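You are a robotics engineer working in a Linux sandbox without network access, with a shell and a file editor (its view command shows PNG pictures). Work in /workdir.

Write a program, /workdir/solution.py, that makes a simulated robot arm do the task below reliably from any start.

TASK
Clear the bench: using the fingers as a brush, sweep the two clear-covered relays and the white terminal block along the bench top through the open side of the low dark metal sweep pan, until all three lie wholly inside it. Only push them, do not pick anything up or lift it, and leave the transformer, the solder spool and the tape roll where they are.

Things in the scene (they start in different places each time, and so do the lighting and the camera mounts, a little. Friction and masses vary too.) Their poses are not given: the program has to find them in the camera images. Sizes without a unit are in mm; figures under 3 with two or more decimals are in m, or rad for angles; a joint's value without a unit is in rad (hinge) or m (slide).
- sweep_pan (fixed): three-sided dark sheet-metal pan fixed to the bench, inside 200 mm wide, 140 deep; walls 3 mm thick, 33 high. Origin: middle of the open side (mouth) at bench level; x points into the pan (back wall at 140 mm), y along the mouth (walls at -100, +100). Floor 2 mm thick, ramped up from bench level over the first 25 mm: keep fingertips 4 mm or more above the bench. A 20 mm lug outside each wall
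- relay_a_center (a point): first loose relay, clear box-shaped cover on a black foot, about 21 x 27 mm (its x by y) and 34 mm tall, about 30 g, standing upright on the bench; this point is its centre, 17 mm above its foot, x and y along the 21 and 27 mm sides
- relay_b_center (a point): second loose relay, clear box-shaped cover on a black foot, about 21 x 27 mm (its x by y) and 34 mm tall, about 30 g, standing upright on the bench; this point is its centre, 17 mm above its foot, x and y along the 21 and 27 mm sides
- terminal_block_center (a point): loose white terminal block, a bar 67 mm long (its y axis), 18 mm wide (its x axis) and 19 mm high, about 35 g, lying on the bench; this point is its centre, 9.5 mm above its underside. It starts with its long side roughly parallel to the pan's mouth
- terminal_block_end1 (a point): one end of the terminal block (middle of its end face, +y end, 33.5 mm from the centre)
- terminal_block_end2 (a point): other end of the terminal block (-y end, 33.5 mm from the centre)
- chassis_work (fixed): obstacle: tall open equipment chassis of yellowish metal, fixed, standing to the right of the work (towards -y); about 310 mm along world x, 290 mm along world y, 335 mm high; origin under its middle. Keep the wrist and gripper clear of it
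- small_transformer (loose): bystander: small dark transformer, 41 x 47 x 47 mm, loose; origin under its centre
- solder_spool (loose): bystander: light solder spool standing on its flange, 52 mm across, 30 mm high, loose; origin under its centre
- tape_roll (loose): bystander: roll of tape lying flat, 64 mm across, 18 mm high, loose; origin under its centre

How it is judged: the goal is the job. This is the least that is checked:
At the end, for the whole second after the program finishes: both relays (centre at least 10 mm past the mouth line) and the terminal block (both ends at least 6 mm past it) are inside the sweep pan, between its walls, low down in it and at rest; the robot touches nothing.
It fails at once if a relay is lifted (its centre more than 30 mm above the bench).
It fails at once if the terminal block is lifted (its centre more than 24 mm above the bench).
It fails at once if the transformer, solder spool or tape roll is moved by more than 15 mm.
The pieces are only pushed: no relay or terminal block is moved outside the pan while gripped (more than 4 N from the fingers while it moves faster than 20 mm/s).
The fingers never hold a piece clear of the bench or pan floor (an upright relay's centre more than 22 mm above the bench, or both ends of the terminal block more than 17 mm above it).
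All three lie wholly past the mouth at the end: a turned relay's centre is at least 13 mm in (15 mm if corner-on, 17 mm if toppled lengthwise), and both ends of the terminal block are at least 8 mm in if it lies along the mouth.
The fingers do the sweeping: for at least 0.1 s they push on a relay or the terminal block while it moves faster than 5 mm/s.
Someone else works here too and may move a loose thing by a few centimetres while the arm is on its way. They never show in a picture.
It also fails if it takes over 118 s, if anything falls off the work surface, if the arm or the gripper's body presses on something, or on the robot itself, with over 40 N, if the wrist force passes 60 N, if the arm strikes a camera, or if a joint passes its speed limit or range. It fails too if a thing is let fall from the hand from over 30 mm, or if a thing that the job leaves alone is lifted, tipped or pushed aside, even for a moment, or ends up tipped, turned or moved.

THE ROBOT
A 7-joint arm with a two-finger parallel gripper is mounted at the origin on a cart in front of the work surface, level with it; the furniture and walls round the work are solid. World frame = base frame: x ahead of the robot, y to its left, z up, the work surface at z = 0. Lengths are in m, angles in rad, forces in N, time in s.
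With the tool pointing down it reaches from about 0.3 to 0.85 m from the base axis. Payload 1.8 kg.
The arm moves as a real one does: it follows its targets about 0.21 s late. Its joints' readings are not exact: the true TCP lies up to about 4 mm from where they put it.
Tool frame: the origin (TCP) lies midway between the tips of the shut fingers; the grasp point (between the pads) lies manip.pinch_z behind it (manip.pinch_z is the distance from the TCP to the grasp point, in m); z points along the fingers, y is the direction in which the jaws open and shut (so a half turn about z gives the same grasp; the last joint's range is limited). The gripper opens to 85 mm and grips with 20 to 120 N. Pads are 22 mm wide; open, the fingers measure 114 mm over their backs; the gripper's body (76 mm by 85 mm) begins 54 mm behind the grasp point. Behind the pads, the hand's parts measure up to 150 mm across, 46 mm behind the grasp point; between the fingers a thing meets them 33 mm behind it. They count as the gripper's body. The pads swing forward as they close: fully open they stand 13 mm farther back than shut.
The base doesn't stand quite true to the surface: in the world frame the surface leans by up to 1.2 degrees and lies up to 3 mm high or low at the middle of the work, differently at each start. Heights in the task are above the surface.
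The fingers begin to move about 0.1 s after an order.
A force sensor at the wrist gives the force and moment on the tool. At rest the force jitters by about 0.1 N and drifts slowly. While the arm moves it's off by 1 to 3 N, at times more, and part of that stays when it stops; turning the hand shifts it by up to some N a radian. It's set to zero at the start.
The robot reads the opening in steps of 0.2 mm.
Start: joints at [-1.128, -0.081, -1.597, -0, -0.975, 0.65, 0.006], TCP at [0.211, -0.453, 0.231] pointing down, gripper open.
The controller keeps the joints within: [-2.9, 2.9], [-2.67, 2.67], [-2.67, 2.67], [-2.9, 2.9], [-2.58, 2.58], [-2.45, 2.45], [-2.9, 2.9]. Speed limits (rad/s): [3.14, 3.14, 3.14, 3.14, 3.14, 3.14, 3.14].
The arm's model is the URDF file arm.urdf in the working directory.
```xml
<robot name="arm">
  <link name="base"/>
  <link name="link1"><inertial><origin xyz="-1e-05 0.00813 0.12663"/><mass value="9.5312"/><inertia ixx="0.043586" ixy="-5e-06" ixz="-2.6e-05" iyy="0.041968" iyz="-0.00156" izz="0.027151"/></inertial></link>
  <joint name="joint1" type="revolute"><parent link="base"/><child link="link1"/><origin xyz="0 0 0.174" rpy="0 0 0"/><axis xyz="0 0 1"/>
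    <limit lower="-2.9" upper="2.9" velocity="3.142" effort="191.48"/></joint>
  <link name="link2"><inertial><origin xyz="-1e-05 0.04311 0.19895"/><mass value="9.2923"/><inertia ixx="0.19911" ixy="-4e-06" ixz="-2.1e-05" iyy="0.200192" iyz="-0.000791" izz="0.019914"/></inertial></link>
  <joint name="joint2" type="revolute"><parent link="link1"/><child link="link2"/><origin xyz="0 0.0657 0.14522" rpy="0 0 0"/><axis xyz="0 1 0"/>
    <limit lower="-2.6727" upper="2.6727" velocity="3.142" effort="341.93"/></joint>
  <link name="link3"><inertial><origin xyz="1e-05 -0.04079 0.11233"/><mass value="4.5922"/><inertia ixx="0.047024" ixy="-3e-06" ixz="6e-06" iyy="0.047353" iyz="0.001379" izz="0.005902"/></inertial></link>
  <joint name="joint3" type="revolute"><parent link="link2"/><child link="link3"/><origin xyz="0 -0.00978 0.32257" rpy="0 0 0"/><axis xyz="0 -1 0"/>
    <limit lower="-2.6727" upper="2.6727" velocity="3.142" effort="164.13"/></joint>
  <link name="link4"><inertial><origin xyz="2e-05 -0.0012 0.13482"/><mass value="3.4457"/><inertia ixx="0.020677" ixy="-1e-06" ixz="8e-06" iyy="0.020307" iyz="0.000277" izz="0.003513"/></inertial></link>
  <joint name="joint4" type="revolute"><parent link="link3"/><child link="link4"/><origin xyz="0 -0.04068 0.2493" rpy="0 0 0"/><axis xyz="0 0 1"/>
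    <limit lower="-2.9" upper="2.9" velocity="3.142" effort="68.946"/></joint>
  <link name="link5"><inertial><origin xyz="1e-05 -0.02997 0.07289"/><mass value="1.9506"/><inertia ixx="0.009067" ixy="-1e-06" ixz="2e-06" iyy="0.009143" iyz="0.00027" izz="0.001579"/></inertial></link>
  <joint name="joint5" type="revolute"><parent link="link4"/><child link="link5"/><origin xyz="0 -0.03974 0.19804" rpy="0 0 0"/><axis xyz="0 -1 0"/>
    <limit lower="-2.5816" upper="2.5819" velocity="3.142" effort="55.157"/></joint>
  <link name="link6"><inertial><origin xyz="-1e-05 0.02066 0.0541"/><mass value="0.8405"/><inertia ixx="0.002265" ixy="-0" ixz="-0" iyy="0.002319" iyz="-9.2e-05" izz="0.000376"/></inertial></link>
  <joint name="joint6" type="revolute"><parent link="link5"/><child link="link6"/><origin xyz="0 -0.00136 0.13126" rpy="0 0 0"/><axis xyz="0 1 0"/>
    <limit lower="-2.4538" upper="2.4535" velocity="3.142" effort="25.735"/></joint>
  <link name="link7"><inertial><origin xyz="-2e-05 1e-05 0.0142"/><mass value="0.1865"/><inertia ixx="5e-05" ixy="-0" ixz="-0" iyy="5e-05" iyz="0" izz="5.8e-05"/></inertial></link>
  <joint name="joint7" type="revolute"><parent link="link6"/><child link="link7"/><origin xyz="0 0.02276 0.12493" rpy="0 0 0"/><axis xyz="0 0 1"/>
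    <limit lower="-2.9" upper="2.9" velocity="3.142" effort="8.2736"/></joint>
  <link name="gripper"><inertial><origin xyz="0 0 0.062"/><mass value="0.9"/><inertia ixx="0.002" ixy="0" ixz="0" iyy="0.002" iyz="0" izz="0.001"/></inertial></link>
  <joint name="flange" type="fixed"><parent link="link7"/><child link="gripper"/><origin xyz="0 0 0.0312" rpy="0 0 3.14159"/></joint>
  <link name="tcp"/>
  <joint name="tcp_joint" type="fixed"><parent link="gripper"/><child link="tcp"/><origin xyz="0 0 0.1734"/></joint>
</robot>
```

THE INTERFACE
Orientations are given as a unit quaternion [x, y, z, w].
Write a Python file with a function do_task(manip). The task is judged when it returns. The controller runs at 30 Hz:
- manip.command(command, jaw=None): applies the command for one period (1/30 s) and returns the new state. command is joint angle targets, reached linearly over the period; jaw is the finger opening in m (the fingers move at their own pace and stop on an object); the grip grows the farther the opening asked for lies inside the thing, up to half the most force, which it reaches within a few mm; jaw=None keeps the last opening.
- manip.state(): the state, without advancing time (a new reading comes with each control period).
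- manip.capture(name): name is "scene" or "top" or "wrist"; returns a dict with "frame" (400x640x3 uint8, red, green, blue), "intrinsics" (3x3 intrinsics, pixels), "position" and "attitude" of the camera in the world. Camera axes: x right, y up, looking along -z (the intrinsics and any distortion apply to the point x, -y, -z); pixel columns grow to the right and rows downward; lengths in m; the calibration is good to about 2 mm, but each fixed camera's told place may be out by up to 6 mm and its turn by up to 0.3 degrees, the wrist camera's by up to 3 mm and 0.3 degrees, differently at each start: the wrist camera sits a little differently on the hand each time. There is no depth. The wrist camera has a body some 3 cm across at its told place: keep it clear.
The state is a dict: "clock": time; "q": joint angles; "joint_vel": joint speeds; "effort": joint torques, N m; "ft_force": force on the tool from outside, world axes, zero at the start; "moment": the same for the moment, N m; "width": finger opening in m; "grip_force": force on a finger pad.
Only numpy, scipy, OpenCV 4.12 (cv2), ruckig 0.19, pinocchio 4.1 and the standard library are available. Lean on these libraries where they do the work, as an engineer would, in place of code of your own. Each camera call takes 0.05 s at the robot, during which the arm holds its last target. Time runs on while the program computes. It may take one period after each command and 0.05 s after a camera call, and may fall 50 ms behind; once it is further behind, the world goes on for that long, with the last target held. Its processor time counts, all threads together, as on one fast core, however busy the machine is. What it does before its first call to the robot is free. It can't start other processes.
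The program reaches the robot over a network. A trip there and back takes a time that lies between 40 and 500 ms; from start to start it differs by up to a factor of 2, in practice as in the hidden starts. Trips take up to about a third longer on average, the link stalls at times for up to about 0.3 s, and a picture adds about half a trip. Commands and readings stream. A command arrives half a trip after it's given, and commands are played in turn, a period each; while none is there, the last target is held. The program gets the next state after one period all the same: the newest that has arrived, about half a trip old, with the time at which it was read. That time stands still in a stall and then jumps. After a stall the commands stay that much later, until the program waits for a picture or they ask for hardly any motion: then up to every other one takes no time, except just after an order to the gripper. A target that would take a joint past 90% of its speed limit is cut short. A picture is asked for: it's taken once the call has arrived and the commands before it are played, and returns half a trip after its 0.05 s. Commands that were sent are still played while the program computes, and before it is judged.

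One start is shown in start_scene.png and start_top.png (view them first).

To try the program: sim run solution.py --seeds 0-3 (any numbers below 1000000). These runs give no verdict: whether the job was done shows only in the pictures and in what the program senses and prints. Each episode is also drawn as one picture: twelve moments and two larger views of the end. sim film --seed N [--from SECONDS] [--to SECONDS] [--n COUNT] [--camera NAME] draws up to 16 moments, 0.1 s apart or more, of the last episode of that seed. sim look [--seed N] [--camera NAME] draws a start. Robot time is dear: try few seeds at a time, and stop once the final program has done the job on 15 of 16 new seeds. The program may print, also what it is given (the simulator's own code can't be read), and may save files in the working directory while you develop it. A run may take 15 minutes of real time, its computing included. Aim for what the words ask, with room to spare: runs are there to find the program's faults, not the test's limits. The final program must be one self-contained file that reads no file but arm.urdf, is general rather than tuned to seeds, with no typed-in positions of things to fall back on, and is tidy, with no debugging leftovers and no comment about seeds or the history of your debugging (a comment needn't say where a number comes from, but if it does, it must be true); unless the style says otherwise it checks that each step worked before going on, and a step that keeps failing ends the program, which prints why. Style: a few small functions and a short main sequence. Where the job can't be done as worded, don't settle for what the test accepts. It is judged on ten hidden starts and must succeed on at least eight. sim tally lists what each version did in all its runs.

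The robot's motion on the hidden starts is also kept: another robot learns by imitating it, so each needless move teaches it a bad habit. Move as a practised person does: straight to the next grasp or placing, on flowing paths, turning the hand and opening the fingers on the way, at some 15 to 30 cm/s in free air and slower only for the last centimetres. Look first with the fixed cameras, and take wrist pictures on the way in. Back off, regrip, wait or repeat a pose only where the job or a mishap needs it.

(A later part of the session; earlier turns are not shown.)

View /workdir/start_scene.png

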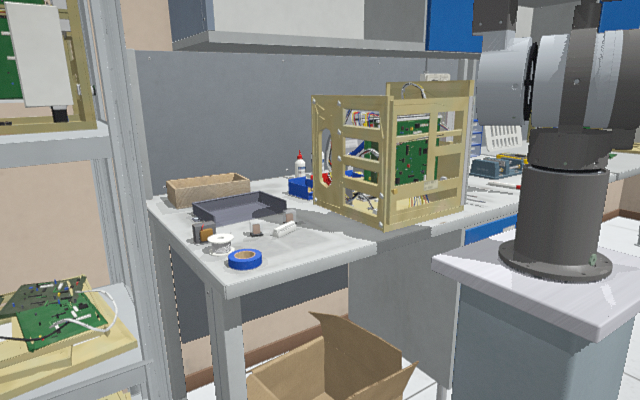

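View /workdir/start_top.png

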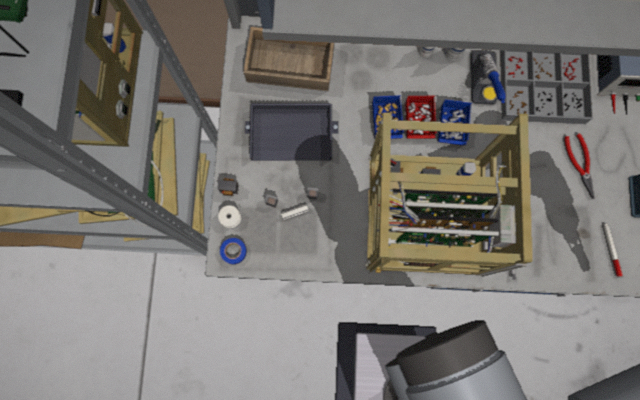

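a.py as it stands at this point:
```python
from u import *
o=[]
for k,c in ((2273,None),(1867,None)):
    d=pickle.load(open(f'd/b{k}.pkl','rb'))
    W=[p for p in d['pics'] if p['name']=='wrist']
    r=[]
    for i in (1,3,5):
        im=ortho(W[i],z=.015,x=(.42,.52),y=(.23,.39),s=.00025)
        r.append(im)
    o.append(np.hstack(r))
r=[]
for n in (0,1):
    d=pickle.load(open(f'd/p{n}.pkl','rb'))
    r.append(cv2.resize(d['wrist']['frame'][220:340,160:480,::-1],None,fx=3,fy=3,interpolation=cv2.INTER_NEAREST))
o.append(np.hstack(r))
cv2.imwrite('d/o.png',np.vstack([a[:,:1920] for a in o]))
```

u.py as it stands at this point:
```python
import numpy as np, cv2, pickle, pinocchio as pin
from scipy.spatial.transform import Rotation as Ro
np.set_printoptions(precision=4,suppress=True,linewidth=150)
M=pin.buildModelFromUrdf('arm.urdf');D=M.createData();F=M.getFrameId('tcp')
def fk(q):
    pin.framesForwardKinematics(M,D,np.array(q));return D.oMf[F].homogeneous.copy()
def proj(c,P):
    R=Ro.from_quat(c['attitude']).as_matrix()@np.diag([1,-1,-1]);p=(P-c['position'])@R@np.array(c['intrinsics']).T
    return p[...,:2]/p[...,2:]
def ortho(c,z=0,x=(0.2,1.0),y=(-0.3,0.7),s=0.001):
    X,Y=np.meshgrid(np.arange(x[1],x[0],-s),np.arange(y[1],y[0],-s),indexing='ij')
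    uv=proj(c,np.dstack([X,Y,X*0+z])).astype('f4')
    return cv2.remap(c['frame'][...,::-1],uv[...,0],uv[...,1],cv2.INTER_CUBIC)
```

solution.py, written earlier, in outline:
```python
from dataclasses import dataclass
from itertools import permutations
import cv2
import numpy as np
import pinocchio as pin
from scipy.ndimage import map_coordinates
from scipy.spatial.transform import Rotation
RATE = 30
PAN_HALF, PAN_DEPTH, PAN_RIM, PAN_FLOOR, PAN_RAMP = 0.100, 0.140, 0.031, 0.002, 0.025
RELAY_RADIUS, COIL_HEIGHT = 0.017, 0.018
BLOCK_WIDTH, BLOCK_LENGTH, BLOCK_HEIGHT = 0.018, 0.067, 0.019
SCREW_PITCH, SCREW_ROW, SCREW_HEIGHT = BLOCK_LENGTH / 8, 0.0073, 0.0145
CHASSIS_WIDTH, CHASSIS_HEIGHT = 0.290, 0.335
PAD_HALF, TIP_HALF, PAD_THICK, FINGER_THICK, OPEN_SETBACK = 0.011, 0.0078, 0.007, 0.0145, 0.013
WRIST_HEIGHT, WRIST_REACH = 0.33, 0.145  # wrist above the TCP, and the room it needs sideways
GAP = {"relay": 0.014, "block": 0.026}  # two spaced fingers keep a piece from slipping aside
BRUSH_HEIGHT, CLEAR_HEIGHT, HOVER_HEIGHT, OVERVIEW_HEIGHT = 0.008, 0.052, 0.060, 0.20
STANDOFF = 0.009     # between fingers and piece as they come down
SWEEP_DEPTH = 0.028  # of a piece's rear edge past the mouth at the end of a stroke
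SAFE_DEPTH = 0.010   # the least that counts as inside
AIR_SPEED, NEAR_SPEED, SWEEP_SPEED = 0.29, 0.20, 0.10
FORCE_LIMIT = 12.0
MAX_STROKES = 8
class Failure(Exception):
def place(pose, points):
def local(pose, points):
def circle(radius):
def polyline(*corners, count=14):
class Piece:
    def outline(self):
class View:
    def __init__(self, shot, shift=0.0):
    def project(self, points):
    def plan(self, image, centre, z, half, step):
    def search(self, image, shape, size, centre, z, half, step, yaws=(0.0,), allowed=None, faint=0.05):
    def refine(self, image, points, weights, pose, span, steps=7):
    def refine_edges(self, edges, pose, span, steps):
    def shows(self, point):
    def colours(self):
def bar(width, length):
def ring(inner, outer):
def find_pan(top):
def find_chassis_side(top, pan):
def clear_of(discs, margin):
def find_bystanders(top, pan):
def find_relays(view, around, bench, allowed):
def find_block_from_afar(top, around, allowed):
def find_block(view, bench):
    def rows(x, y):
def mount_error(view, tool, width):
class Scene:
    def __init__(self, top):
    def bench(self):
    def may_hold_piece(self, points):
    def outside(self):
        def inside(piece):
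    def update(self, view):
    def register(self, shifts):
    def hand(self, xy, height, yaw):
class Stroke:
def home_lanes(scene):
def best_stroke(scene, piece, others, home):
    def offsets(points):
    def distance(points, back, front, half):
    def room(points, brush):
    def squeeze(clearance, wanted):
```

```bash
cd /workdir; cat > solution.py <<'E'
"""Sweep two relays and a terminal block into the pan, one brush stroke each.

The top camera gives the layout, and a wrist picture on the way in fixes the pan and the
bench's height. A wrist picture above each piece aims its stroke; another at the end of
the stroke checks that the piece is in.
Poses of things are (x, y, z, yaw) in the world frame, in m and rad.
"""
from dataclasses import dataclass
from itertools import permutations

import cv2
import numpy as np
import pinocchio as pin
from scipy.ndimage import map_coordinates
from scipy.spatial.transform import Rotation

RATE = 30

# Sizes of things
PAN_HALF, PAN_DEPTH, PAN_FLOOR, PAN_RAMP = 0.100, 0.140, 0.002, 0.025
RIM_WIDTH, RIM_HEIGHT = 0.0043, 0.031
RELAY_RADIUS, RELAY_HALF, COIL_HEIGHT = 0.017, 0.012, 0.018
BLOCK_WIDTH, BLOCK_LENGTH = 0.018, 0.067
SCREW_PITCH, SCREW_ROW, SCREW_HEIGHT = BLOCK_LENGTH / 8, 0.0073, 0.0135
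CHASSIS_WIDTH, CHASSIS_HEIGHT = 0.290, 0.335

# Sizes of the hand
PAD_HALF, TIP_HALF, PAD_THICK, FINGER_THICK, OPEN_SETBACK = 0.011, 0.0078, 0.007, 0.0145, 0.013
WRIST_HEIGHT, WRIST_REACH = 0.33, 0.145  # the wrist above the TCP, and the room it needs sideways

# The strokes
GAP = {"relay": 0.014, "block": 0.026}  # two spaced fingers keep a piece from slipping aside
BRUSH_HEIGHT, CLEAR_HEIGHT, HOVER_HEIGHT, OVERVIEW_HEIGHT = 0.010, 0.052, 0.060, 0.21
STANDOFF = 0.009     # between fingers and piece as they come down
SWEEP_DEPTH = 0.034  # of a piece's rear edge past the mouth at the end of a stroke
SAFE_DEPTH = 0.008   # the least that counts as inside
AIR_SPEED, NEAR_SPEED, DOWN_SPEED, SWEEP_SPEED = 0.28, 0.22, 0.13, 0.11
FORCE_LIMIT = 10.0
MAX_STROKES = 8


class Failure(Exception):
    """A step that did not work and cannot be put right."""


# ---------------------------------------------------------------- geometry

def place(pose, points):
    """Points given in a thing's own frame, in the world; pose may be a stack of poses."""
    x, y, z, yaw = np.moveaxis(np.asarray(pose)[..., None, :], -1, 0)
    a, b, c = np.atleast_2d(points).T
    cos, sin = np.cos(yaw), np.sin(yaw)
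    return np.stack([x + cos * a - sin * b, y + sin * a + cos * b, z + c], axis=-1)


def local(pose, points):
    """The x and y of world points in a thing's own frame."""
    cos, sin = np.cos(pose[3]), np.sin(pose[3])
    return (np.asarray(points)[..., :2] - pose[:2]) @ np.array([[cos, -sin], [sin, cos]])


def circle(radius):
    turn = np.linspace(0, 2 * np.pi, 24, endpoint=False)
    return radius * np.column_stack([np.cos(turn), np.sin(turn), 0 * turn])


def polyline(*corners, count=14):
    return np.vstack([np.linspace(a, b, count) for a, b in zip(corners, corners[1:])])


def clear_of(discs, margin):
    """A test for points that lie at least margin outside all of the discs (x, y, radius)."""
    x, y, radius = np.reshape(discs, (-1, 3)).T
    return lambda points: np.all(np.hypot(points[..., :1] - x, points[..., 1:2] - y) > radius + margin, axis=-1)


@dataclass(eq=False)
class Piece:
    kind: str
    pose: np.ndarray

    def outline(self):
        if self.kind == "relay":
            return place(self.pose, circle(RELAY_RADIUS))
        x, y = BLOCK_WIDTH / 2, BLOCK_LENGTH / 2
        return place(self.pose, polyline((x, y, 0), (x, -y, 0), (-x, -y, 0), (-x, y, 0), (x, y, 0)))


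# ---------------------------------------------------------------- matching shapes to pictures

class View:
    """One picture with its camera."""

    def __init__(self, shot, shift=0.0):
        self.rgb = shot["frame"].astype(np.float32)
        self.shade = np.log(self.rgb.mean(axis=2) + 10)
        self.centre = np.asarray(shot["position"]) + shift
        self.focal = shot["intrinsics"][0][0]
        axes = Rotation.from_quat(shot["attitude"]).as_matrix() @ np.diag([1, -1, -1])
        self.matrix = np.asarray(shot["intrinsics"]) @ axes.T

    def project(self, points):
        pixels = (points - self.centre) @ self.matrix.T
        return pixels[..., :2] / pixels[..., 2:]

    def shows(self, point):
        """Whether a point is well inside a wrist picture and ahead of the fingers."""
        column, row = self.project(point)
        return 20 < column < self.rgb.shape[1] - 20 and 15 < row < 0.6 * self.rgb.shape[0]

    def colours(self):
        """Shares of red, green and blue, balanced so that the pale surfaces are grey."""
        pixels = self.rgb[::4, ::4].reshape(-1, 3)
        peak = pixels.max(axis=1)
        pale = (peak >= np.median(peak)) & (np.ptp(pixels, axis=1) < 0.15 * peak)
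        white = np.median(pixels[pale], axis=0)
        rgb = self.rgb * (white.mean() / white)
        return cv2.split(rgb / (rgb.sum(axis=2, keepdims=True) + 30))

    def brightness(self, width):
        """How far things narrower than width stand out above their surroundings."""
        kernel = np.ones((2 * int(width / 2 * self.focal / self.centre[2]) + 1,) * 2, np.uint8)
        return cv2.morphologyEx(self.shade, cv2.MORPH_TOPHAT, kernel)

    def plan(self, image, centre, half, step):
        """The image redrawn as a map of the level plane round centre, and each cell's world point."""
        xs, ys = (c + np.arange(-h, h, step) for c, h in zip(centre, half))
        cells = np.dstack(np.meshgrid(xs, ys, [centre[2]]))
        return cv2.remap(image, self.project(cells).astype(np.float32), None, cv2.INTER_LINEAR), cells

    def search(self, cues, size, centre, half, step, yaws=(0.0,), allowed=None):
        """The pose on the level plane round centre that best matches the cues, and its correlation.

        A cue is an image, with 1 as a strong contrast, and the pattern(x, y) expected in it.
        """
        n = int(size / step)
        grid = np.dstack(np.meshgrid(*[np.arange(-n, n + 1) * step] * 2))
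        scores = 0.0
        for image, pattern in cues:
            plan, cells = self.plan(image, centre, np.add(half, size), step)
            mean, square = (cv2.blur(p, grid.shape[:2])[n:-n, n:-n] for p in (plan, plan ** 2))
            variance = (square - mean ** 2).clip(0)
            strength = np.sqrt(variance / (variance + 0.05 ** 2))  # marks down faint stains
            turned = [pattern(*np.moveaxis(local([0, 0, 0, yaw], grid), -1, 0)).astype(np.float32) for yaw in yaws]
            scores += strength * np.array([cv2.matchTemplate(plan, t, cv2.TM_CCOEFF_NORMED) for t in turned])
        cells = cells[n:-n, n:-n]
        if allowed:
            scores *= allowed(cells)
        turn, row, column = np.unravel_index(scores.argmax(), scores.shape)
        return np.r_[cells[row, column], yaws[turn]], scores.max() / len(cues)

    def fit_edges(self, edges, pose, span, steps):
        """The pose within span that lays the edges best on the picture, and their mean contrast.

        An edge is a row of points and a short step towards its lighter side.
        """
        light, dark = (np.vstack([points + sign * np.array(step) for points, step in edges]) for sign in (1, -1))
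        span = np.array(span, float)
        for steps in steps, 5, 5:
            axes = [np.linspace(-s, s, steps if s else 1) for s in span]
            poses = pose + np.stack(np.meshgrid(*axes), axis=-1).reshape(-1, 4)
            a, b = (map_coordinates(self.shade, self.project(place(poses, side)).T[::-1], order=1, cval=np.nan)
                    for side in (light, dark))
            contrast = np.nansum(np.tanh((a - b) / 0.4), axis=0)
            pose, span = poses[contrast.argmax()], span * 2 / (steps - 1)
        return pose, contrast.max() / np.isfinite(a - b)[:, contrast.argmax()].sum().clip(1)


def bar(width, length):
    return lambda x, y: (np.abs(x) < width / 2) & (np.abs(y) < length / 2)


def ring(inner, outer):
    return lambda x, y: (np.hypot(x, y) >= inner) & (np.hypot(x, y) < outer)


def screw_rows(x, y):
    along = y % SCREW_PITCH - SCREW_PITCH / 2
    return np.exp(-((np.abs(x) - SCREW_ROW) ** 2 + along ** 2) / 0.002 ** 2) * (np.abs(y) < BLOCK_LENGTH / 2)


# ---------------------------------------------------------------- finding things

def find_pan(top):
    darkness = -np.log(top.rgb[..., 0] + 10)
    middle, score = top.search([(darkness, bar(PAN_DEPTH + 0.012, 2 * PAN_HALF + 0.012))], 0.125,
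                               (0.6, 0.0, 0.015), (0.25, 0.55), 0.005, np.radians(range(-24, 25, 4)))
    if score < 0.5:
        raise Failure("the pan is not in the top picture")
    x, y, z, d = PAN_DEPTH + RIM_WIDTH, PAN_HALF + RIM_WIDTH, RIM_HEIGHT, 0.003
    edges = [(polyline((0, -y, 0), (0, y, 0), count=30), (-d, 0, 0)),
             (polyline((x, -y, z), (x, y, z), count=20), (d, 0, 0)),
             (polyline((0, y, z), (x, y, z), count=20), (0, d, 0)),
             (polyline((0, -y, z), (x, -y, z), count=20), (0, -d, 0))]
    guess = np.r_[place(middle, (-x / 2, 0, 0))[0, :2], 0.0, middle[3]]
    return top.fit_edges(edges, guess, (0.014, 0.014, 0, 0.08), 11)[0]


def refine_pan(view, pan):
    """The pan's pose from a wrist picture; its apparent width gives the height of the bench."""
    d, reach = 0.0007, 0.065
    mouth = [(polyline((0, -0.09, 0), (0, 0.09, 0), count=40), (-d, 0, 0))]
    walls = []
    for side in (-1, 1):
        foot, rim = side * PAN_HALF, side * (PAN_HALF + RIM_WIDTH)
        walls += [(polyline((0.003, rim, RIM_HEIGHT), (reach, rim, RIM_HEIGHT), count=24), (0, side * d, 0)),
                  (polyline((0.002, foot, 0), (PAN_RAMP, foot, PAN_FLOOR), (reach, foot, PAN_FLOOR), count=12),
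                   (0, -side * d, 0))]
    pan, _ = view.fit_edges(mouth, pan, (0.018, 0, 0, 0.03), 41)
    pan, _ = view.fit_edges(walls, pan, (0, 0.018, 0.010, 0), 41)
    pan, contrast = view.fit_edges(mouth + walls, pan, (0.0012, 0.001, 0.002, 0.008), 5)
    if contrast < 0.3:
        raise Failure("the pan's edges do not show in the wrist picture")
    return pan


def find_chassis_side(top, pan):
    """World y of the chassis's side that faces the work."""
    red, green, blue = top.colours()
    yellow = ((green - blue > 0.06) & (red - green < 0.06)).astype(np.float32)
    plan, cells = top.plan(yellow, pan[:3] - (0.1, 0.35, 0), (0.2, 0.25), 0.002)
    rows = np.flatnonzero((plan > 0.5).sum(axis=1) * 0.002 > 0.08)
    if not len(rows):
        raise Failure("the chassis is not in the top picture")
    return cells[rows[-1], 0, 1]


def find_bystanders(top, around):
    """Tape roll, transformer and spool, as discs (x, y, radius) on the bench."""
    red, _, blue = top.colours()
    winding = cv2.dilate((red - blue).clip(0.1, 0.16), np.ones((11, 11), np.uint8))
    hole = cv2.morphologyEx(top.shade, cv2.MORPH_BLACKHAT, np.ones((7, 7), np.uint8))
    models = [("tape roll", (blue - red, ring(0.019, 0.033)), 0.039, 0.018, 0.032),
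              ("transformer", (10 * winding - top.shade, ring(0, 0.025)), 0.036, 0.030, 0.030),
              ("spool", (hole, ring(0, 0.0055)), 0.020, 0.030, 0.026)]
    found = []
    for name, cue, size, z, radius in models:
        pose, score = top.search([cue], size, np.r_[around[:2], z], (0.16, 0.22), 0.002,
                                 allowed=clear_of(found, 0.015))
        if score < 0.5:
            raise Failure(f"the {name} is not in the top picture")
        found.append((*pose[:2], radius))
    return np.array(found)


def find_relays(view, around, allowed):
    """Relays, by the copper coil that shows through the cover."""
    red, green, blue = view.colours()
    copper = np.where(green - blue > 0.9 * (red - green), 0, red - green).astype(np.float32)
    plan, cells = view.plan(copper, around + (0, 0, COIL_HEIGHT), (0.17, 0.2), 0.001)
    mask = cv2.GaussianBlur(plan, None, 1.0) > 0.028
    _, _, stats, centroids = cv2.connectedComponentsWithStats(mask.astype(np.uint8))
    blobs = []
    for (_, _, width, height, area), centroid in zip(stats[1:], centroids[1:]):
        point = cells[0, 0, :2] + centroid * 0.001
        if area > 90 and max(width, height) < 45 and allowed(point):
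            blobs.append((area, Piece("relay", np.r_[point, around[2], 0.0])))
    return [piece for _, piece in sorted(blobs, key=lambda blob: -blob[0])[:2]]


def find_block_from_afar(top, around, allowed):
    """The terminal block, as a bright bar."""
    pose, score = top.search([(top.brightness(0.035).clip(0, 0.3), bar(0.015, BLOCK_LENGTH))], 0.04,
                             around + (0, 0, 0.016), (0.12, 0.15), 0.002, np.radians(range(-48, 49, 4)), allowed)
    return [Piece("block", np.r_[pose[:2], around[2], pose[3]])] if score > 0.35 else []


def find_block(view, around, allowed):
    """The terminal block in a wrist picture: a bright bar with two rows of dark screws."""
    smooth = cv2.GaussianBlur(view.shade, None, 1.3)
    xx, yy, xy = (cv2.Sobel(smooth, -1, a, b) for a, b in ((2, 0), (0, 2), (1, 1)))
    spots = cv2.GaussianBlur(((xx + yy) / 2 - np.hypot((xx - yy) / 2, xy)).clip(0, 0.3), None, 1.2)
    cues = [(10 * spots, screw_rows), (view.brightness(0.035).clip(0, 0.3), bar(BLOCK_WIDTH, BLOCK_LENGTH))]
    pose, score = view.search(cues, 0.038, around + (0, 0, SCREW_HEIGHT), (0.42 * view.centre[2], 0.16), 0.0015,
                              np.radians(range(-88, 90, 4)), allowed)
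    return [Piece("block", np.r_[pose[:2], around[2], pose[3]])] if score > 0.35 else []


def mount_error(view, tool, width):
    """Where the wrist camera really sits less its told place, in the tool frame.

    Found from where the tips of the open fingers show in its picture.
    """
    d, z, edges = 0.0004, -OPEN_SETBACK, []
    for side in (-1, 1):
        inner, outer = side * width / 2, side * (width / 2 + PAD_THICK)
        edges += [(polyline((-TIP_HALF, inner, z), (TIP_HALF, inner, z)), (0, -side * d, 0)),
                  (polyline((TIP_HALF, inner, z), (TIP_HALF, outer, z), count=7), (d, 0, 0))]
    edges = [(points @ tool.rotation.T, tool.rotation @ step) for points, step in edges]
    seen, contrast = view.fit_edges(edges, np.r_[tool.translation, 0], (0.005, 0.005, 0.005, 0), 17)
    if contrast < 0.4:
        raise Failure("the fingertips do not show in the wrist picture")
    return tool.rotation.T @ (tool.translation - seen[:3])


class Scene:
    """The layout of the bench: surveyed from above, then kept up to date from the wrist."""

    def __init__(self, top):
        self.pan = find_pan(top)
        self.chassis_side = find_chassis_side(top, self.pan)
        middle = place(self.pan, (-0.13, 0, 0))[0]
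        self.bystanders = find_bystanders(top, middle)
        self.pieces = find_relays(top, middle, self.may_hold_piece) + find_block_from_afar(
            top, middle, lambda points: self.may_hold_piece(points) & (local(self.pan, points)[..., 0] < -0.02))

    def may_hold_piece(self, points):
        return (clear_of(self.bystanders, 0.008)(points) & (points[..., 1] > self.chassis_side + 0.02)
                & (local(self.pan, points)[..., 0] < PAN_DEPTH))

    def outside(self):
        """The pieces that do not yet lie well inside the pan."""
        def inside(piece):
            x, y = local(self.pan, piece.outline()).T
            return x.min() > SAFE_DEPTH and abs(y.mean()) < PAN_HALF
        return [piece for piece in self.pieces if not inside(piece)]

    def register(self, view):
        """Fix the pan from the wrist, and shift all that the top camera saw along with it."""
        pan = refine_pan(view, self.pan)
        shift, self.pan = (pan - self.pan)[:2], pan
        self.bystanders[:, :2] += shift
        self.chassis_side += shift[1]
        for piece in self.pieces:
            piece.pose[:2] += shift

    def update(self, view, reach=np.inf):
        """Take in a wrist picture; returns the pieces that it shows within reach of where they were."""
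        def moved(old, new):
            return np.linalg.norm((old.pose - new.pose)[:2])

        seen, around = [], np.r_[view.centre[0] - 0.015, view.centre[1], self.pan[2]]
        for kind, find in ("relay", find_relays), ("block", find_block):
            found = [new for new in find(view, around, self.may_hold_piece)
                     if view.shows(new.pose[:3] + (0, 0, COIL_HEIGHT))]
            known = [piece for piece in self.pieces if piece.kind == kind]
            pairs = min((list(zip(olds, news)) for olds in permutations(known) for news in permutations(found)),
                        key=lambda pairs: sum(moved(*pair) for pair in pairs))
            for old, new in pairs:
                found.remove(new)
                if moved(old, new) < reach:
                    old.pose = new.pose
                    seen.append(old)
            self.pieces += found
            seen += found
        return seen

    def hand(self, xy, height, yaw):
        """A hand pose (x, y, z, yaw, lean); low beside the chassis the wrist leans away from it."""
        lean = np.clip((self.chassis_side + WRIST_REACH - xy[1]) / WRIST_HEIGHT, 0, 0.2)
        lean *= height < OVERVIEW_HEIGHT
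        return np.array([xy[0], xy[1], self.pan[2] + height + 0.015 * lean, yaw, lean])


# ---------------------------------------------------------------- choosing a stroke

@dataclass
class Stroke:
    piece: Piece
    start: np.ndarray  # of the TCP
    end: np.ndarray
    goal: np.ndarray   # of the piece
    heading: float
    cost: float


def home_lanes(scene):
    """Where across the pan each piece should end up: side by side, in their present order."""
    order = sorted(scene.pieces, key=lambda piece: local(scene.pan, piece.pose)[1])
    widths = np.array([0.076 if piece.kind == "block" else 0.046 for piece in order])
    return dict(zip(order, np.cumsum(widths) - widths / 2 - widths.sum() / 2))


def best_stroke(scene, piece, others, home):
    """Of the straight strokes that take a piece into the pan, the one with the most room."""
    half_depth, half_width = (RELAY_HALF, RELAY_RADIUS) if piece.kind == "relay" else (BLOCK_WIDTH / 2, BLOCK_LENGTH / 2)
    lane = np.linspace(-0.07, 0.07, 29)
    x, y = local(scene.pan, piece.pose)
    slant = np.arctan2(lane - y, max(SWEEP_DEPTH + half_depth - x, 0.02))
    depth = np.maximum(SWEEP_DEPTH + half_depth + half_width * np.abs(np.sin(slant)), x + 0.02)
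    goal = place(scene.pan, np.column_stack([depth, lane, 0 * lane]))[:, :2]
    way = goal - piece.pose[:2]
    length, heading = np.linalg.norm(way, axis=1), np.arctan2(way[:, 1], way[:, 0])
    along, across = way / length[:, None], way[:, ::-1] * (-1, 1) / length[:, None]

    def offsets(points):
        points = points[:, :2] - piece.pose[:2]
        return points @ along.T, np.abs(points @ across.T)

    def distance(points, back, front, half):
        """Signed distance from a box on each stroke's line to the nearest of the points."""
        ahead, aside = offsets(points)
        over = np.stack([np.maximum(back - ahead, ahead - front), aside - half])
        return (np.linalg.norm(over.clip(0), axis=0) + over.max(axis=0).clip(None, 0)).min(axis=0)

    def room(points, half):
        return np.minimum(distance(points, start - PAD_HALF, end + PAD_HALF, half),
                          distance(points, 0, length + half_depth, half_width))

    def squeeze(clearance, wanted):
        return (1 - clearance / wanted).clip(0)

    brush = GAP[piece.kind] / 2 + FINGER_THICK
    ahead, aside = offsets(piece.outline())
    start = np.where(aside < brush, ahead, 0).min(axis=0) - STANDOFF - PAD_HALF
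    end = length - half_depth - PAD_HALF
    bystanders = room(np.vstack([circle(radius) + (x, y, 0) for x, y, radius in scene.bystanders]), brush)
    walls = room(place(scene.pan, polyline((0, PAN_HALF, 0), (PAN_DEPTH, PAN_HALF, 0),
                                           (PAN_DEPTH, -PAN_HALF, 0), (0, -PAN_HALF, 0), count=30)), brush)
    cost = 0.5 * np.abs(slant) + 6 * np.abs(lane - home)
    cost += 4 * squeeze(bystanders, 0.025) ** 2 + 6 * squeeze(walls, 0.016) ** 2
    for other in others:
        half = brush - (0.004 if other.kind == "block" else 0)  # the fingers are slimmer low down
        cost += 2 * squeeze(distance(other.outline(), start - PAD_HALF, start + PAD_HALF, half), 0.005) ** 2
        cost += 0.25 * squeeze(room(other.outline(), half), 0.004)
    cost[np.minimum(bystanders, walls) < 0] = np.inf
    i = cost.argmin()
    return Stroke(piece, piece.pose[:2] + start[i] * along[i], piece.pose[:2] + end[i] * along[i],
                  goal[i], heading[i], cost[i])


def choose_stroke(scene, hand):
    """The first stroke of the best order to sweep in, with a liking for one that starts near the hand."""
    homes, plans = home_lanes(scene), []
    for order in permutations(scene.outside()):
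        layout, strokes = {piece: piece for piece in scene.pieces}, []
        for piece in order:
            del layout[piece]
            strokes.append(best_stroke(scene, piece, layout.values(), homes[piece]))
            layout[piece] = Piece(piece.kind, np.r_[strokes[-1].goal, 0, strokes[-1].heading])
        cost = sum(stroke.cost for stroke in strokes) + 4 * np.linalg.norm(strokes[0].start - hand[:2])
        plans.append((cost, strokes[0]))
    cost, stroke = min(plans, key=lambda plan: plan[0])
    if np.isinf(cost):
        raise Failure("a piece cannot be swept in without hitting a bystander or a wall of the pan")
    return stroke


# ---------------------------------------------------------------- the arm

class Arm:
    """Smooth Cartesian moves of the hand, and pictures from the camera on it."""

    MOVING = [0, 1, 2, 3, 4, 6]  # the spare joint keeps its angle

    def __init__(self, manip):
        self.model = pin.buildModelFromUrdf("arm.urdf")
        self.data = self.model.createData()
        self.tcp = self.model.getFrameId("tcp")
        self.manip = manip
        self.q = np.array(manip.state()["q"])
        tool = self.tool(self.q)
        self.pose = np.r_[tool.translation, np.arctan2(tool.rotation[1, 0], tool.rotation[0, 0]), 0.0]
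        self.mount = np.zeros(3)

    def tool(self, q):
        pin.framesForwardKinematics(self.model, self.data, np.asarray(q))
        return self.data.oMf[self.tcp].copy()

    def solve(self, pose):
        """Joint angles for a hand pose close to the present one."""
        wanted = Rotation.from_euler("xzx", [np.pi, pose[3], -pose[4]]).as_matrix()
        q = self.q.copy()
        for _ in range(3):
            tool = self.tool(q)
            error = np.r_[pose[:3] - tool.translation, pin.log3(wanted @ tool.rotation.T)]
            jacobian = pin.computeFrameJacobian(self.model, self.data, q, self.tcp, pin.LOCAL_WORLD_ALIGNED)
            q[self.MOVING] += np.linalg.lstsq(jacobian[:, self.MOVING], error, rcond=None)[0]
        if np.abs(q - self.q).max() > 2.5 / RATE:
            raise Failure("the arm cannot follow the path")
        return q

    def pressed(self):
        return np.linalg.norm(self.manip.state()["ft_force"]) > FORCE_LIMIT

    def glide(self, legs, blend, jaw=None, guarded=True):
        """Flow through (pose, speed) legs, rounded off over blend seconds; False if it met something."""
        path = [self.pose]
        for pose, speed in legs:
            change = pose - path[-1]
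            duration = max(np.linalg.norm(change[:3]) / speed, np.abs(change[3:]).max() / 1.2)
            path.extend(np.linspace(path[-1], pose, int(np.ceil(duration * RATE)) + 1)[1:])
        window = np.hanning(int(blend * RATE) + 2)[1:-1]
        path = np.pad(path, ((len(window) - 1,) * 2, (0, 0)), "edge")
        path = np.column_stack([np.convolve(axis, window / window.sum(), "valid") for axis in path.T])
        for tick, pose in enumerate(path):
            self.q, self.pose = self.solve(pose), pose
            self.manip.command(self.q, jaw if tick > 0.3 * RATE else None)  # the fingers wait to be clear
            if guarded and self.pressed():
                return False
        return True

    def travel(self, legs, blend=0.5, jaw=None):
        if not self.glide(legs, blend, jaw):
            raise Failure("the hand met something in free air")

    def look(self):
        return View(self.manip.capture("wrist"), self.tool(self.q).rotation @ self.mount)

    def calibrate_camera(self):
        view, state = self.look(), self.manip.state()
        self.mount = mount_error(view, self.tool(state["q"]), state["width"])


# ---------------------------------------------------------------- the steps

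def draw_back(arm, scene):
    """The leg that takes lowered fingers back from a piece and up; none if they are up already."""
    if arm.pose[2] > scene.pan[2] + CLEAR_HEIGHT - 0.005:
        return []
    return [(scene.hand(place(arm.pose[:4], (-0.04, 0, 0))[0], CLEAR_HEIGHT, arm.pose[3]), NEAR_SPEED)]


def come_in(arm, scene):
    """Fly over the chassis, and look at the pan and the pieces on the way down to the first one."""
    lane, yaw, gap = 0.0, scene.pan[3], None
    if len(scene.pieces) == 3 and scene.outside():
        stroke = choose_stroke(scene, place(scene.pan, (-0.13, -0.05, 0))[0])
        lane, yaw, gap = local(scene.pan, stroke.start)[1].clip(-0.05, 0.05), stroke.heading, GAP[stroke.piece.kind]
    yaw = np.clip(yaw, scene.pan[3] - 0.15, scene.pan[3] + 0.15)
    goal = scene.hand(place(scene.pan, (-0.12, lane, 0))[0], OVERVIEW_HEIGHT, yaw)
    legs = []
    for y in scene.chassis_side - CHASSIS_WIDTH - 0.12, scene.chassis_side + 0.11:
        x, _, _, turn, _ = arm.pose + (goal - arm.pose) * min(1.0, (y - arm.pose[1]) / (goal[1] - arm.pose[1]))
        legs.append((np.array([x, y, CHASSIS_HEIGHT + 0.055, turn, 0.0]), AIR_SPEED))
    arm.travel(legs + [(goal, AIR_SPEED)], 0.9, gap)
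    view = arm.look()
    scene.register(view)
    scene.update(view)
    if len(scene.pieces) < 3:
        search_from_above(arm, scene)


def search_from_above(arm, scene):
    """Find all three pieces afresh, from where both the pan and the bench before it are in view."""
    for back, height in (0.10, OVERVIEW_HEIGHT), (0.11, OVERVIEW_HEIGHT + 0.06):
        above = scene.hand(place(scene.pan, (-back, 0, 0))[0], height, scene.pan[3])
        arm.travel(draw_back(arm, scene) + [(above, AIR_SPEED)])
        if len(scene.update(arm.look())) == 3:
            return
    raise Failure("the three pieces are not all to be seen")


def aim(arm, scene):
    """Move above the next piece and plan its stroke from a close picture; None if all are in."""
    seen = []
    for _ in range(5):
        if not scene.outside():
            return None
        stroke = choose_stroke(scene, arm.pose)
        if stroke.piece in seen:
            return stroke
        above = scene.hand(stroke.start, HOVER_HEIGHT, stroke.heading)
        arm.travel(draw_back(arm, scene) + [(above, NEAR_SPEED)], jaw=GAP[stroke.piece.kind])
        seen = scene.update(arm.look(), reach=0.07)
        if stroke.piece not in seen:
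            search_from_above(arm, scene)
            seen = []
    raise Failure("a piece keeps going out of sight")


def sweep(arm, scene, stroke):
    """Come down behind the piece, brush it into the pan and see where it has got to."""
    legs = [(scene.hand(stroke.start, CLEAR_HEIGHT - 0.004, stroke.heading), DOWN_SPEED),
            (scene.hand(stroke.start, BRUSH_HEIGHT, stroke.heading), DOWN_SPEED),
            (scene.hand(stroke.end, BRUSH_HEIGHT, stroke.heading), SWEEP_SPEED)]
    if arm.glide(legs, 0.4, GAP[stroke.piece.kind]):
        stroke.piece.pose[:2] = stroke.goal
        if stroke.piece in scene.update(arm.look(), reach=0.04) and not arm.pressed():
            return
    print(f"the stroke on a {stroke.piece.kind} went astray; looking again")
    if arm.manip.state()["ft_force"][2] > FORCE_LIMIT / 2:
        scene.pan[2] += 0.003  # the fingers dragged, so the bench is higher than it looked
    arm.glide(draw_back(arm, scene), 0.4, guarded=False)
    search_from_above(arm, scene)


def clear_bench(arm):
    scene = Scene(View(arm.manip.capture("top")))
    arm.calibrate_camera()
    come_in(arm, scene)
    for _ in range(MAX_STROKES):
        stroke = aim(arm, scene)
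        if stroke is None:
            break
        sweep(arm, scene, stroke)
    arm.travel(draw_back(arm, scene))
    if scene.outside():
        raise Failure(f"a piece is still outside the pan after {MAX_STROKES} strokes")


def do_task(manip):
    cv2.setNumThreads(1)
    try:
        clear_bench(Arm(manip))
        print("all three pieces are in the pan")
    except Failure as failure:
        print(f"stopped: {failure}")
E
cat > t.py <<'E'
from u import *
import solution as S, time, glob,sys
cv2.setNumThreads(1)
sc=[]
for n in('search','fit_edges'):
    def w(f):
        def g(*a,**k):
            r=f(*a,**k);sc.append(round(float(r[1]),2));return r
        return g
    setattr(S.View,n,w(getattr(S.View,n)))
if 'top' in sys.argv:
  d=pickle.load(open('d/p1.pkl','rb'));tiles=[]
  for i in range(1,len(glob.glob('pics/look*'))+1):
    s=dict(d['top']);s['frame']=cv2.imread(f'pics/look_{i}.png')[...,::-1];s['position']=[.2,.24,1.343];s['attitude']=[-0.068,0.066,0.712,-0.696]
    sc.clear();t=time.time();v=S.View(s)
    im=cv2.resize(s['frame'][...,::-1],None,fx=1.5,fy=1.5,interpolation=cv2.INTER_CUBIC)
    def draw(P,c): cv2.polylines(im,[np.round((v.project(P)*1.5+.25)*8).astype(np.int32)],True,c,1,cv2.LINE_AA,3)
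    try:
        E=S.Scene(v);draw(S.place(E.pan,[(0,.1,0),(0,-.1,0),(0,-.104,.031),(.144,-.104,.031),(.144,.104,.031),(0,.104,.031)]),(0,255,0))
        draw(np.array([[.3,E.chassis_side,0],[.6,E.chassis_side,0]]),(0,0,255))
        for x,y,r in E.bystanders: draw(S.place([x,y,.03,0],S.circle(r)),(255,0,255))
        for p in E.pieces: draw(p.outline()+[0,0,.017],(0,0,255))
        k=S.choose_stroke(E,np.array([.42,.29]))
        print(i,sc,len(E.pieces),round(time.time()-t,2))
    except S.Failure as e: print(i,e,sc)
    tiles.append(im[100:420,280:560])
  while len(tiles)%36:tiles.append(tiles[0]*0)
  for k in range(len(tiles)//36):cv2.imwrite(f'd/m{k}.png',np.vstack([np.hstack(tiles[36*k+i:36*k+i+6]) for i in range(0,36,6)]))
  sys.exit()
for k in (2273,1867,1800):
    r=pickle.load(open(f'd/r{k}.pkl','rb'));E=S.Scene(S.View(r['pics'][0]));p=r['pics'][1];sc.clear()
    print(k,S.mount_error(S.View(p),pin.SE3(fk(p['s']['q'])),p['s']['width']),sc)
    e0=r['ev'][0];sh=e0['centre']-r['pics'][e0['i']]['position']
    V=[]
    if k!=1800: V=[S.View(p,sh) for p in pickle.load(open(f'd/b{k}.pkl','rb'))['pics'] if p['name']=='wrist']
    for e in r['ev']:
        v=S.View(r['pics'][e['i']]);v.centre=e['centre'];V.append(v)
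    for v in V:
        sc.clear();t=time.time();pan=S.refine_pan(v,E.pan) if v.centre[2]>.25 else None;t1=time.time()-t
        ar=np.r_[v.centre[0]-.015,v.centre[1],0];t=time.time()
        b=S.find_block(v,ar,E.may_hold_piece);rl=S.find_relays(v,ar,E.may_hold_piece)
        print(v.centre,sc,pan,*[x.pose[[0,1,3]] for x in b],*[x.pose[:2] for x in rl],round(t1,2),round(time.time()-t,2))
E
python3 t.py; python3 t.py top
```

View /workdir/d/m0.png

```text
2273 [0.0002 0.0029 0.0012] [0.89]
[0.49   0.3271 0.3648] [0.76, 0.59, 0.66, 0.52] [ 0.5545  0.3552 -0.0024  0.1486] [ 0.4517  0.3256 -0.0698] [0.4361 0.4034] [0.435  0.2742] 0.06 0.12
[0.4915 0.3282 0.3615] [0.76, 0.61, 0.67, 0.54] [ 0.5543  0.3551 -0.0018  0.146 ] [ 0.4516  0.3252 -0.0698] [0.4363 0.4035] [0.435  0.2742] 0.06 0.12
[0.5291 0.3284 0.2745] [0.83, 0.68, 0.71, 0.45] [ 0.5547  0.3553 -0.0019  0.1436] [ 0.4523  0.3254 -0.0698] [0.4374 0.4031] [0.4359 0.2746] 0.06 0.1
[0.5315 0.3283 0.2715] [0.83, 0.68, 0.71, 0.38] [ 0.5549  0.3553 -0.002   0.1456] [ 0.4529  0.3253 -0.0698] [0.4371 0.4033] [0.4359 0.2747] 0.06 0.1
[0.4775 0.326  0.2057] [0.55] None [ 0.4536  0.3245 -0.0698] [0.4371 0.4029] [0.4357 0.2744] 0.0 0.09
[0.4714 0.3284 0.2015] [0.52] None [ 0.4538  0.3254 -0.0698] [0.4371 0.4027] [0.4358 0.2745] 0.0 0.09
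[0.6163 0.3278 0.1996] [0.32] None 0.0 0.09
[0.6213 0.3283 0.2014] [0.31] None 0.0 0.09
[0.4673 0.2915 0.2142] [0.58] None [ 0.4533  0.3245 -0.0698] [0.4367 0.402 ] [0.4352 0.2737] 0.0 0.09
[0.6437 0.3076 0.1478] [0.27] None [0.5927 0.3057] 0.0 0.09
[0.4927 0.3271 0.2018] [0.61] None [0.4659 0.3316 0.6981] [0.4369 0.4023] 0.0 0.09
[0.6368 0.3699 0.148 ] [0.44] None [0.5862 0.3564 0.2094] [0.5987 0.307 ] 0.0 0.09
[0.4724 0.4004 0.202 ] [0.31] None [0.4362 0.4031] 0.0 0.09
[0.629  0.4114 0.148 ] [0.53] None [0.5918 0.3574 0.2094] [0.5984 0.3078] [0.5783 0.412 ] 0.0 0.09
1867 [0.0014 0.0005 0.0008] [0.97]
[0.4899 0.3288 0.3666] [0.85, 0.63, 0.7, 0.61] [ 0.5454  0.3363  0.002  -0.0617] [0.4554 0.2808 0.1396] [0.4441 0.3995] [0.4317 0.339 ] 0.06 0.11
[0.492  0.3306 0.3623] [0.86, 0.64, 0.71, 0.58] [ 0.5454  0.3363  0.002  -0.0619] [0.4564 0.2811 0.1396] [0.444  0.3997] [0.4317 0.3389] 0.06 0.11
[0.5275 0.3307 0.2782] [0.89, 0.69, 0.75, 0.52] [ 0.5459  0.337   0.0018 -0.0628] [0.4566 0.2812 0.1396] [0.4446 0.3998] [0.4506 0.3445] 0.06 0.1
[0.532  0.3306 0.2723] [0.89, 0.7, 0.76, 0.58] [ 0.5456  0.337   0.0019 -0.0606] [0.4562 0.2811 0.1396] [0.4444 0.4   ] [0.4505 0.3446] 0.06 0.1
[0.4781 0.3284 0.2066] [0.51] None [0.4554 0.2894 0.1396] [0.4444 0.3997] [0.45   0.3448] 0.0 0.09
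[0.4721 0.3307 0.2023] [0.5] None [0.4571 0.2812 0.0698] [0.4446 0.3998] [0.4503 0.3448] 0.0 0.08
[0.6169 0.3302 0.2006] [0.33] None [0.4576 0.3447] [0.4381 0.4018] 0.0 0.08
[0.622  0.3307 0.2023] [0.34] None [0.4596 0.3446] [0.4428 0.4026] 0.0 0.08
[0.489  0.2862 0.2157] [0.59] None [0.4564 0.2892 0.0698] [0.4447 0.3993] [0.4511 0.3448] 0.0 0.09
[0.6303 0.2883 0.1498] [0.37] None [0.6463 0.2253 1.5359] 0.0 0.08
[0.5244 0.3313 0.3302] [0.88, 0.66, 0.73, 0.49] [ 0.5453  0.3368  0.0024 -0.0598] [0.5832 0.2863 0.    ] [0.4439 0.4   ] [0.4499 0.3446] 0.06 0.1
1800 [-0.0009  0.0009  0.0025] [0.97]
[0.4539 0.2772 0.2141] [0.66] None [0.419  0.2742 0.3491] [0.4317 0.4168] [0.4668 0.3261] 0.0 0.09
[0.6165 0.3594 0.1414] [0.31] None [0.5646 0.3488] 0.0 0.08
1 [0.88, 0.84, 0.85, 0.82, 0.85, 0.67] 3 0.12
2 [0.86, 0.82, 0.85, 0.82, 0.86, 0.71] 3 0.11
3 [0.84, 0.72, 0.84, 0.8, 0.85, 0.63] 3 0.11
4 [0.88, 0.8, 0.85, 0.82, 0.83, 0.75] 3 0.11
5 [0.83, 0.86, 0.85, 0.83, 0.84, 0.62] 3 0.11
6 [0.83, 0.72, 0.83, 0.83, 0.83, 0.6] 3 0.11
7 [0.88, 0.75, 0.84, 0.84, 0.83, 0.57] 3 0.11
8 [0.84, 0.86, 0.84, 0.81, 0.84, 0.7] 3 0.11
9 [0.87, 0.81, 0.85, 0.83, 0.85, 0.61] 3 0.11
10 [0.75, 0.74, 0.85, 0.81, 0.86, 0.71] 3 0.11
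11 [0.86, 0.67, 0.82, 0.83, 0.81, 0.76] 3 0.11
12 [0.81, 0.79, 0.84, 0.81, 0.86, 0.56] 3 0.11
13 [0.83, 0.72, 0.84, 0.83, 0.84, 0.67] 3 0.11
14 [0.87, 0.78, 0.84, 0.82, 0.82, 0.76] 3 0.11
15 [0.9, 0.84, 0.84, 0.83, 0.79, 0.76] 3 0.11
16 [0.87, 0.8, 0.83, 0.83, 0.81, 0.46] 3 0.11
17 [0.84, 0.77, 0.85, 0.83, 0.84, 0.72] 3 0.11
18 [0.87, 0.83, 0.84, 0.82, 0.84, 0.73] 3 0.11
19 [0.89, 0.73, 0.84, 0.83, 0.84, 0.72] 3 0.11
20 [0.9, 0.66, 0.82, 0.83, 0.81, 0.73] 3 0.11
21 [0.77, 0.67, 0.82, 0.77, 0.81, 0.73] 3 0.11
22 [0.84, 0.7, 0.83, 0.84, 0.84, 0.7] 3 0.11
23 [0.86, 0.76, 0.84, 0.83, 0.83, 0.58] 3 0.11
24 [0.85, 0.77, 0.84, 0.81, 0.85, 0.52] 3 0.11
25 [0.79, 0.86, 0.85, 0.83, 0.87, 0.51] 3 0.11
26 [0.81, 0.73, 0.84, 0.8, 0.87, 0.67] 3 0.11
27 [0.88, 0.73, 0.83, 0.83, 0.85, 0.71] 3 0.11
28 [0.84, 0.76, 0.84, 0.82, 0.84, 0.67] 3 0.11
29 [0.83, 0.83, 0.84, 0.82, 0.88, 0.72] 3 0.11
30 [0.88, 0.76, 0.84, 0.83, 0.8, 0.76] 3 0.11
31 [0.88, 0.67, 0.84, 0.79, 0.84, 0.52] 3 0.11
32 [0.67, 0.73, 0.86, 0.81, 0.87, 0.7] 3 0.11
33 [0.79, 0.78, 0.84, 0.84, 0.82, 0.61] 3 0.11
34 [0.81, 0.62, 0.86, 0.81, 0.82, 0.71] 3 0.12
35 [0.87, 0.75, 0.83, 0.83, 0.84, 0.49] 3 0.11
36 [0.88, 0.77, 0.82, 0.83, 0.84, 0.57] 3 0.11
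```

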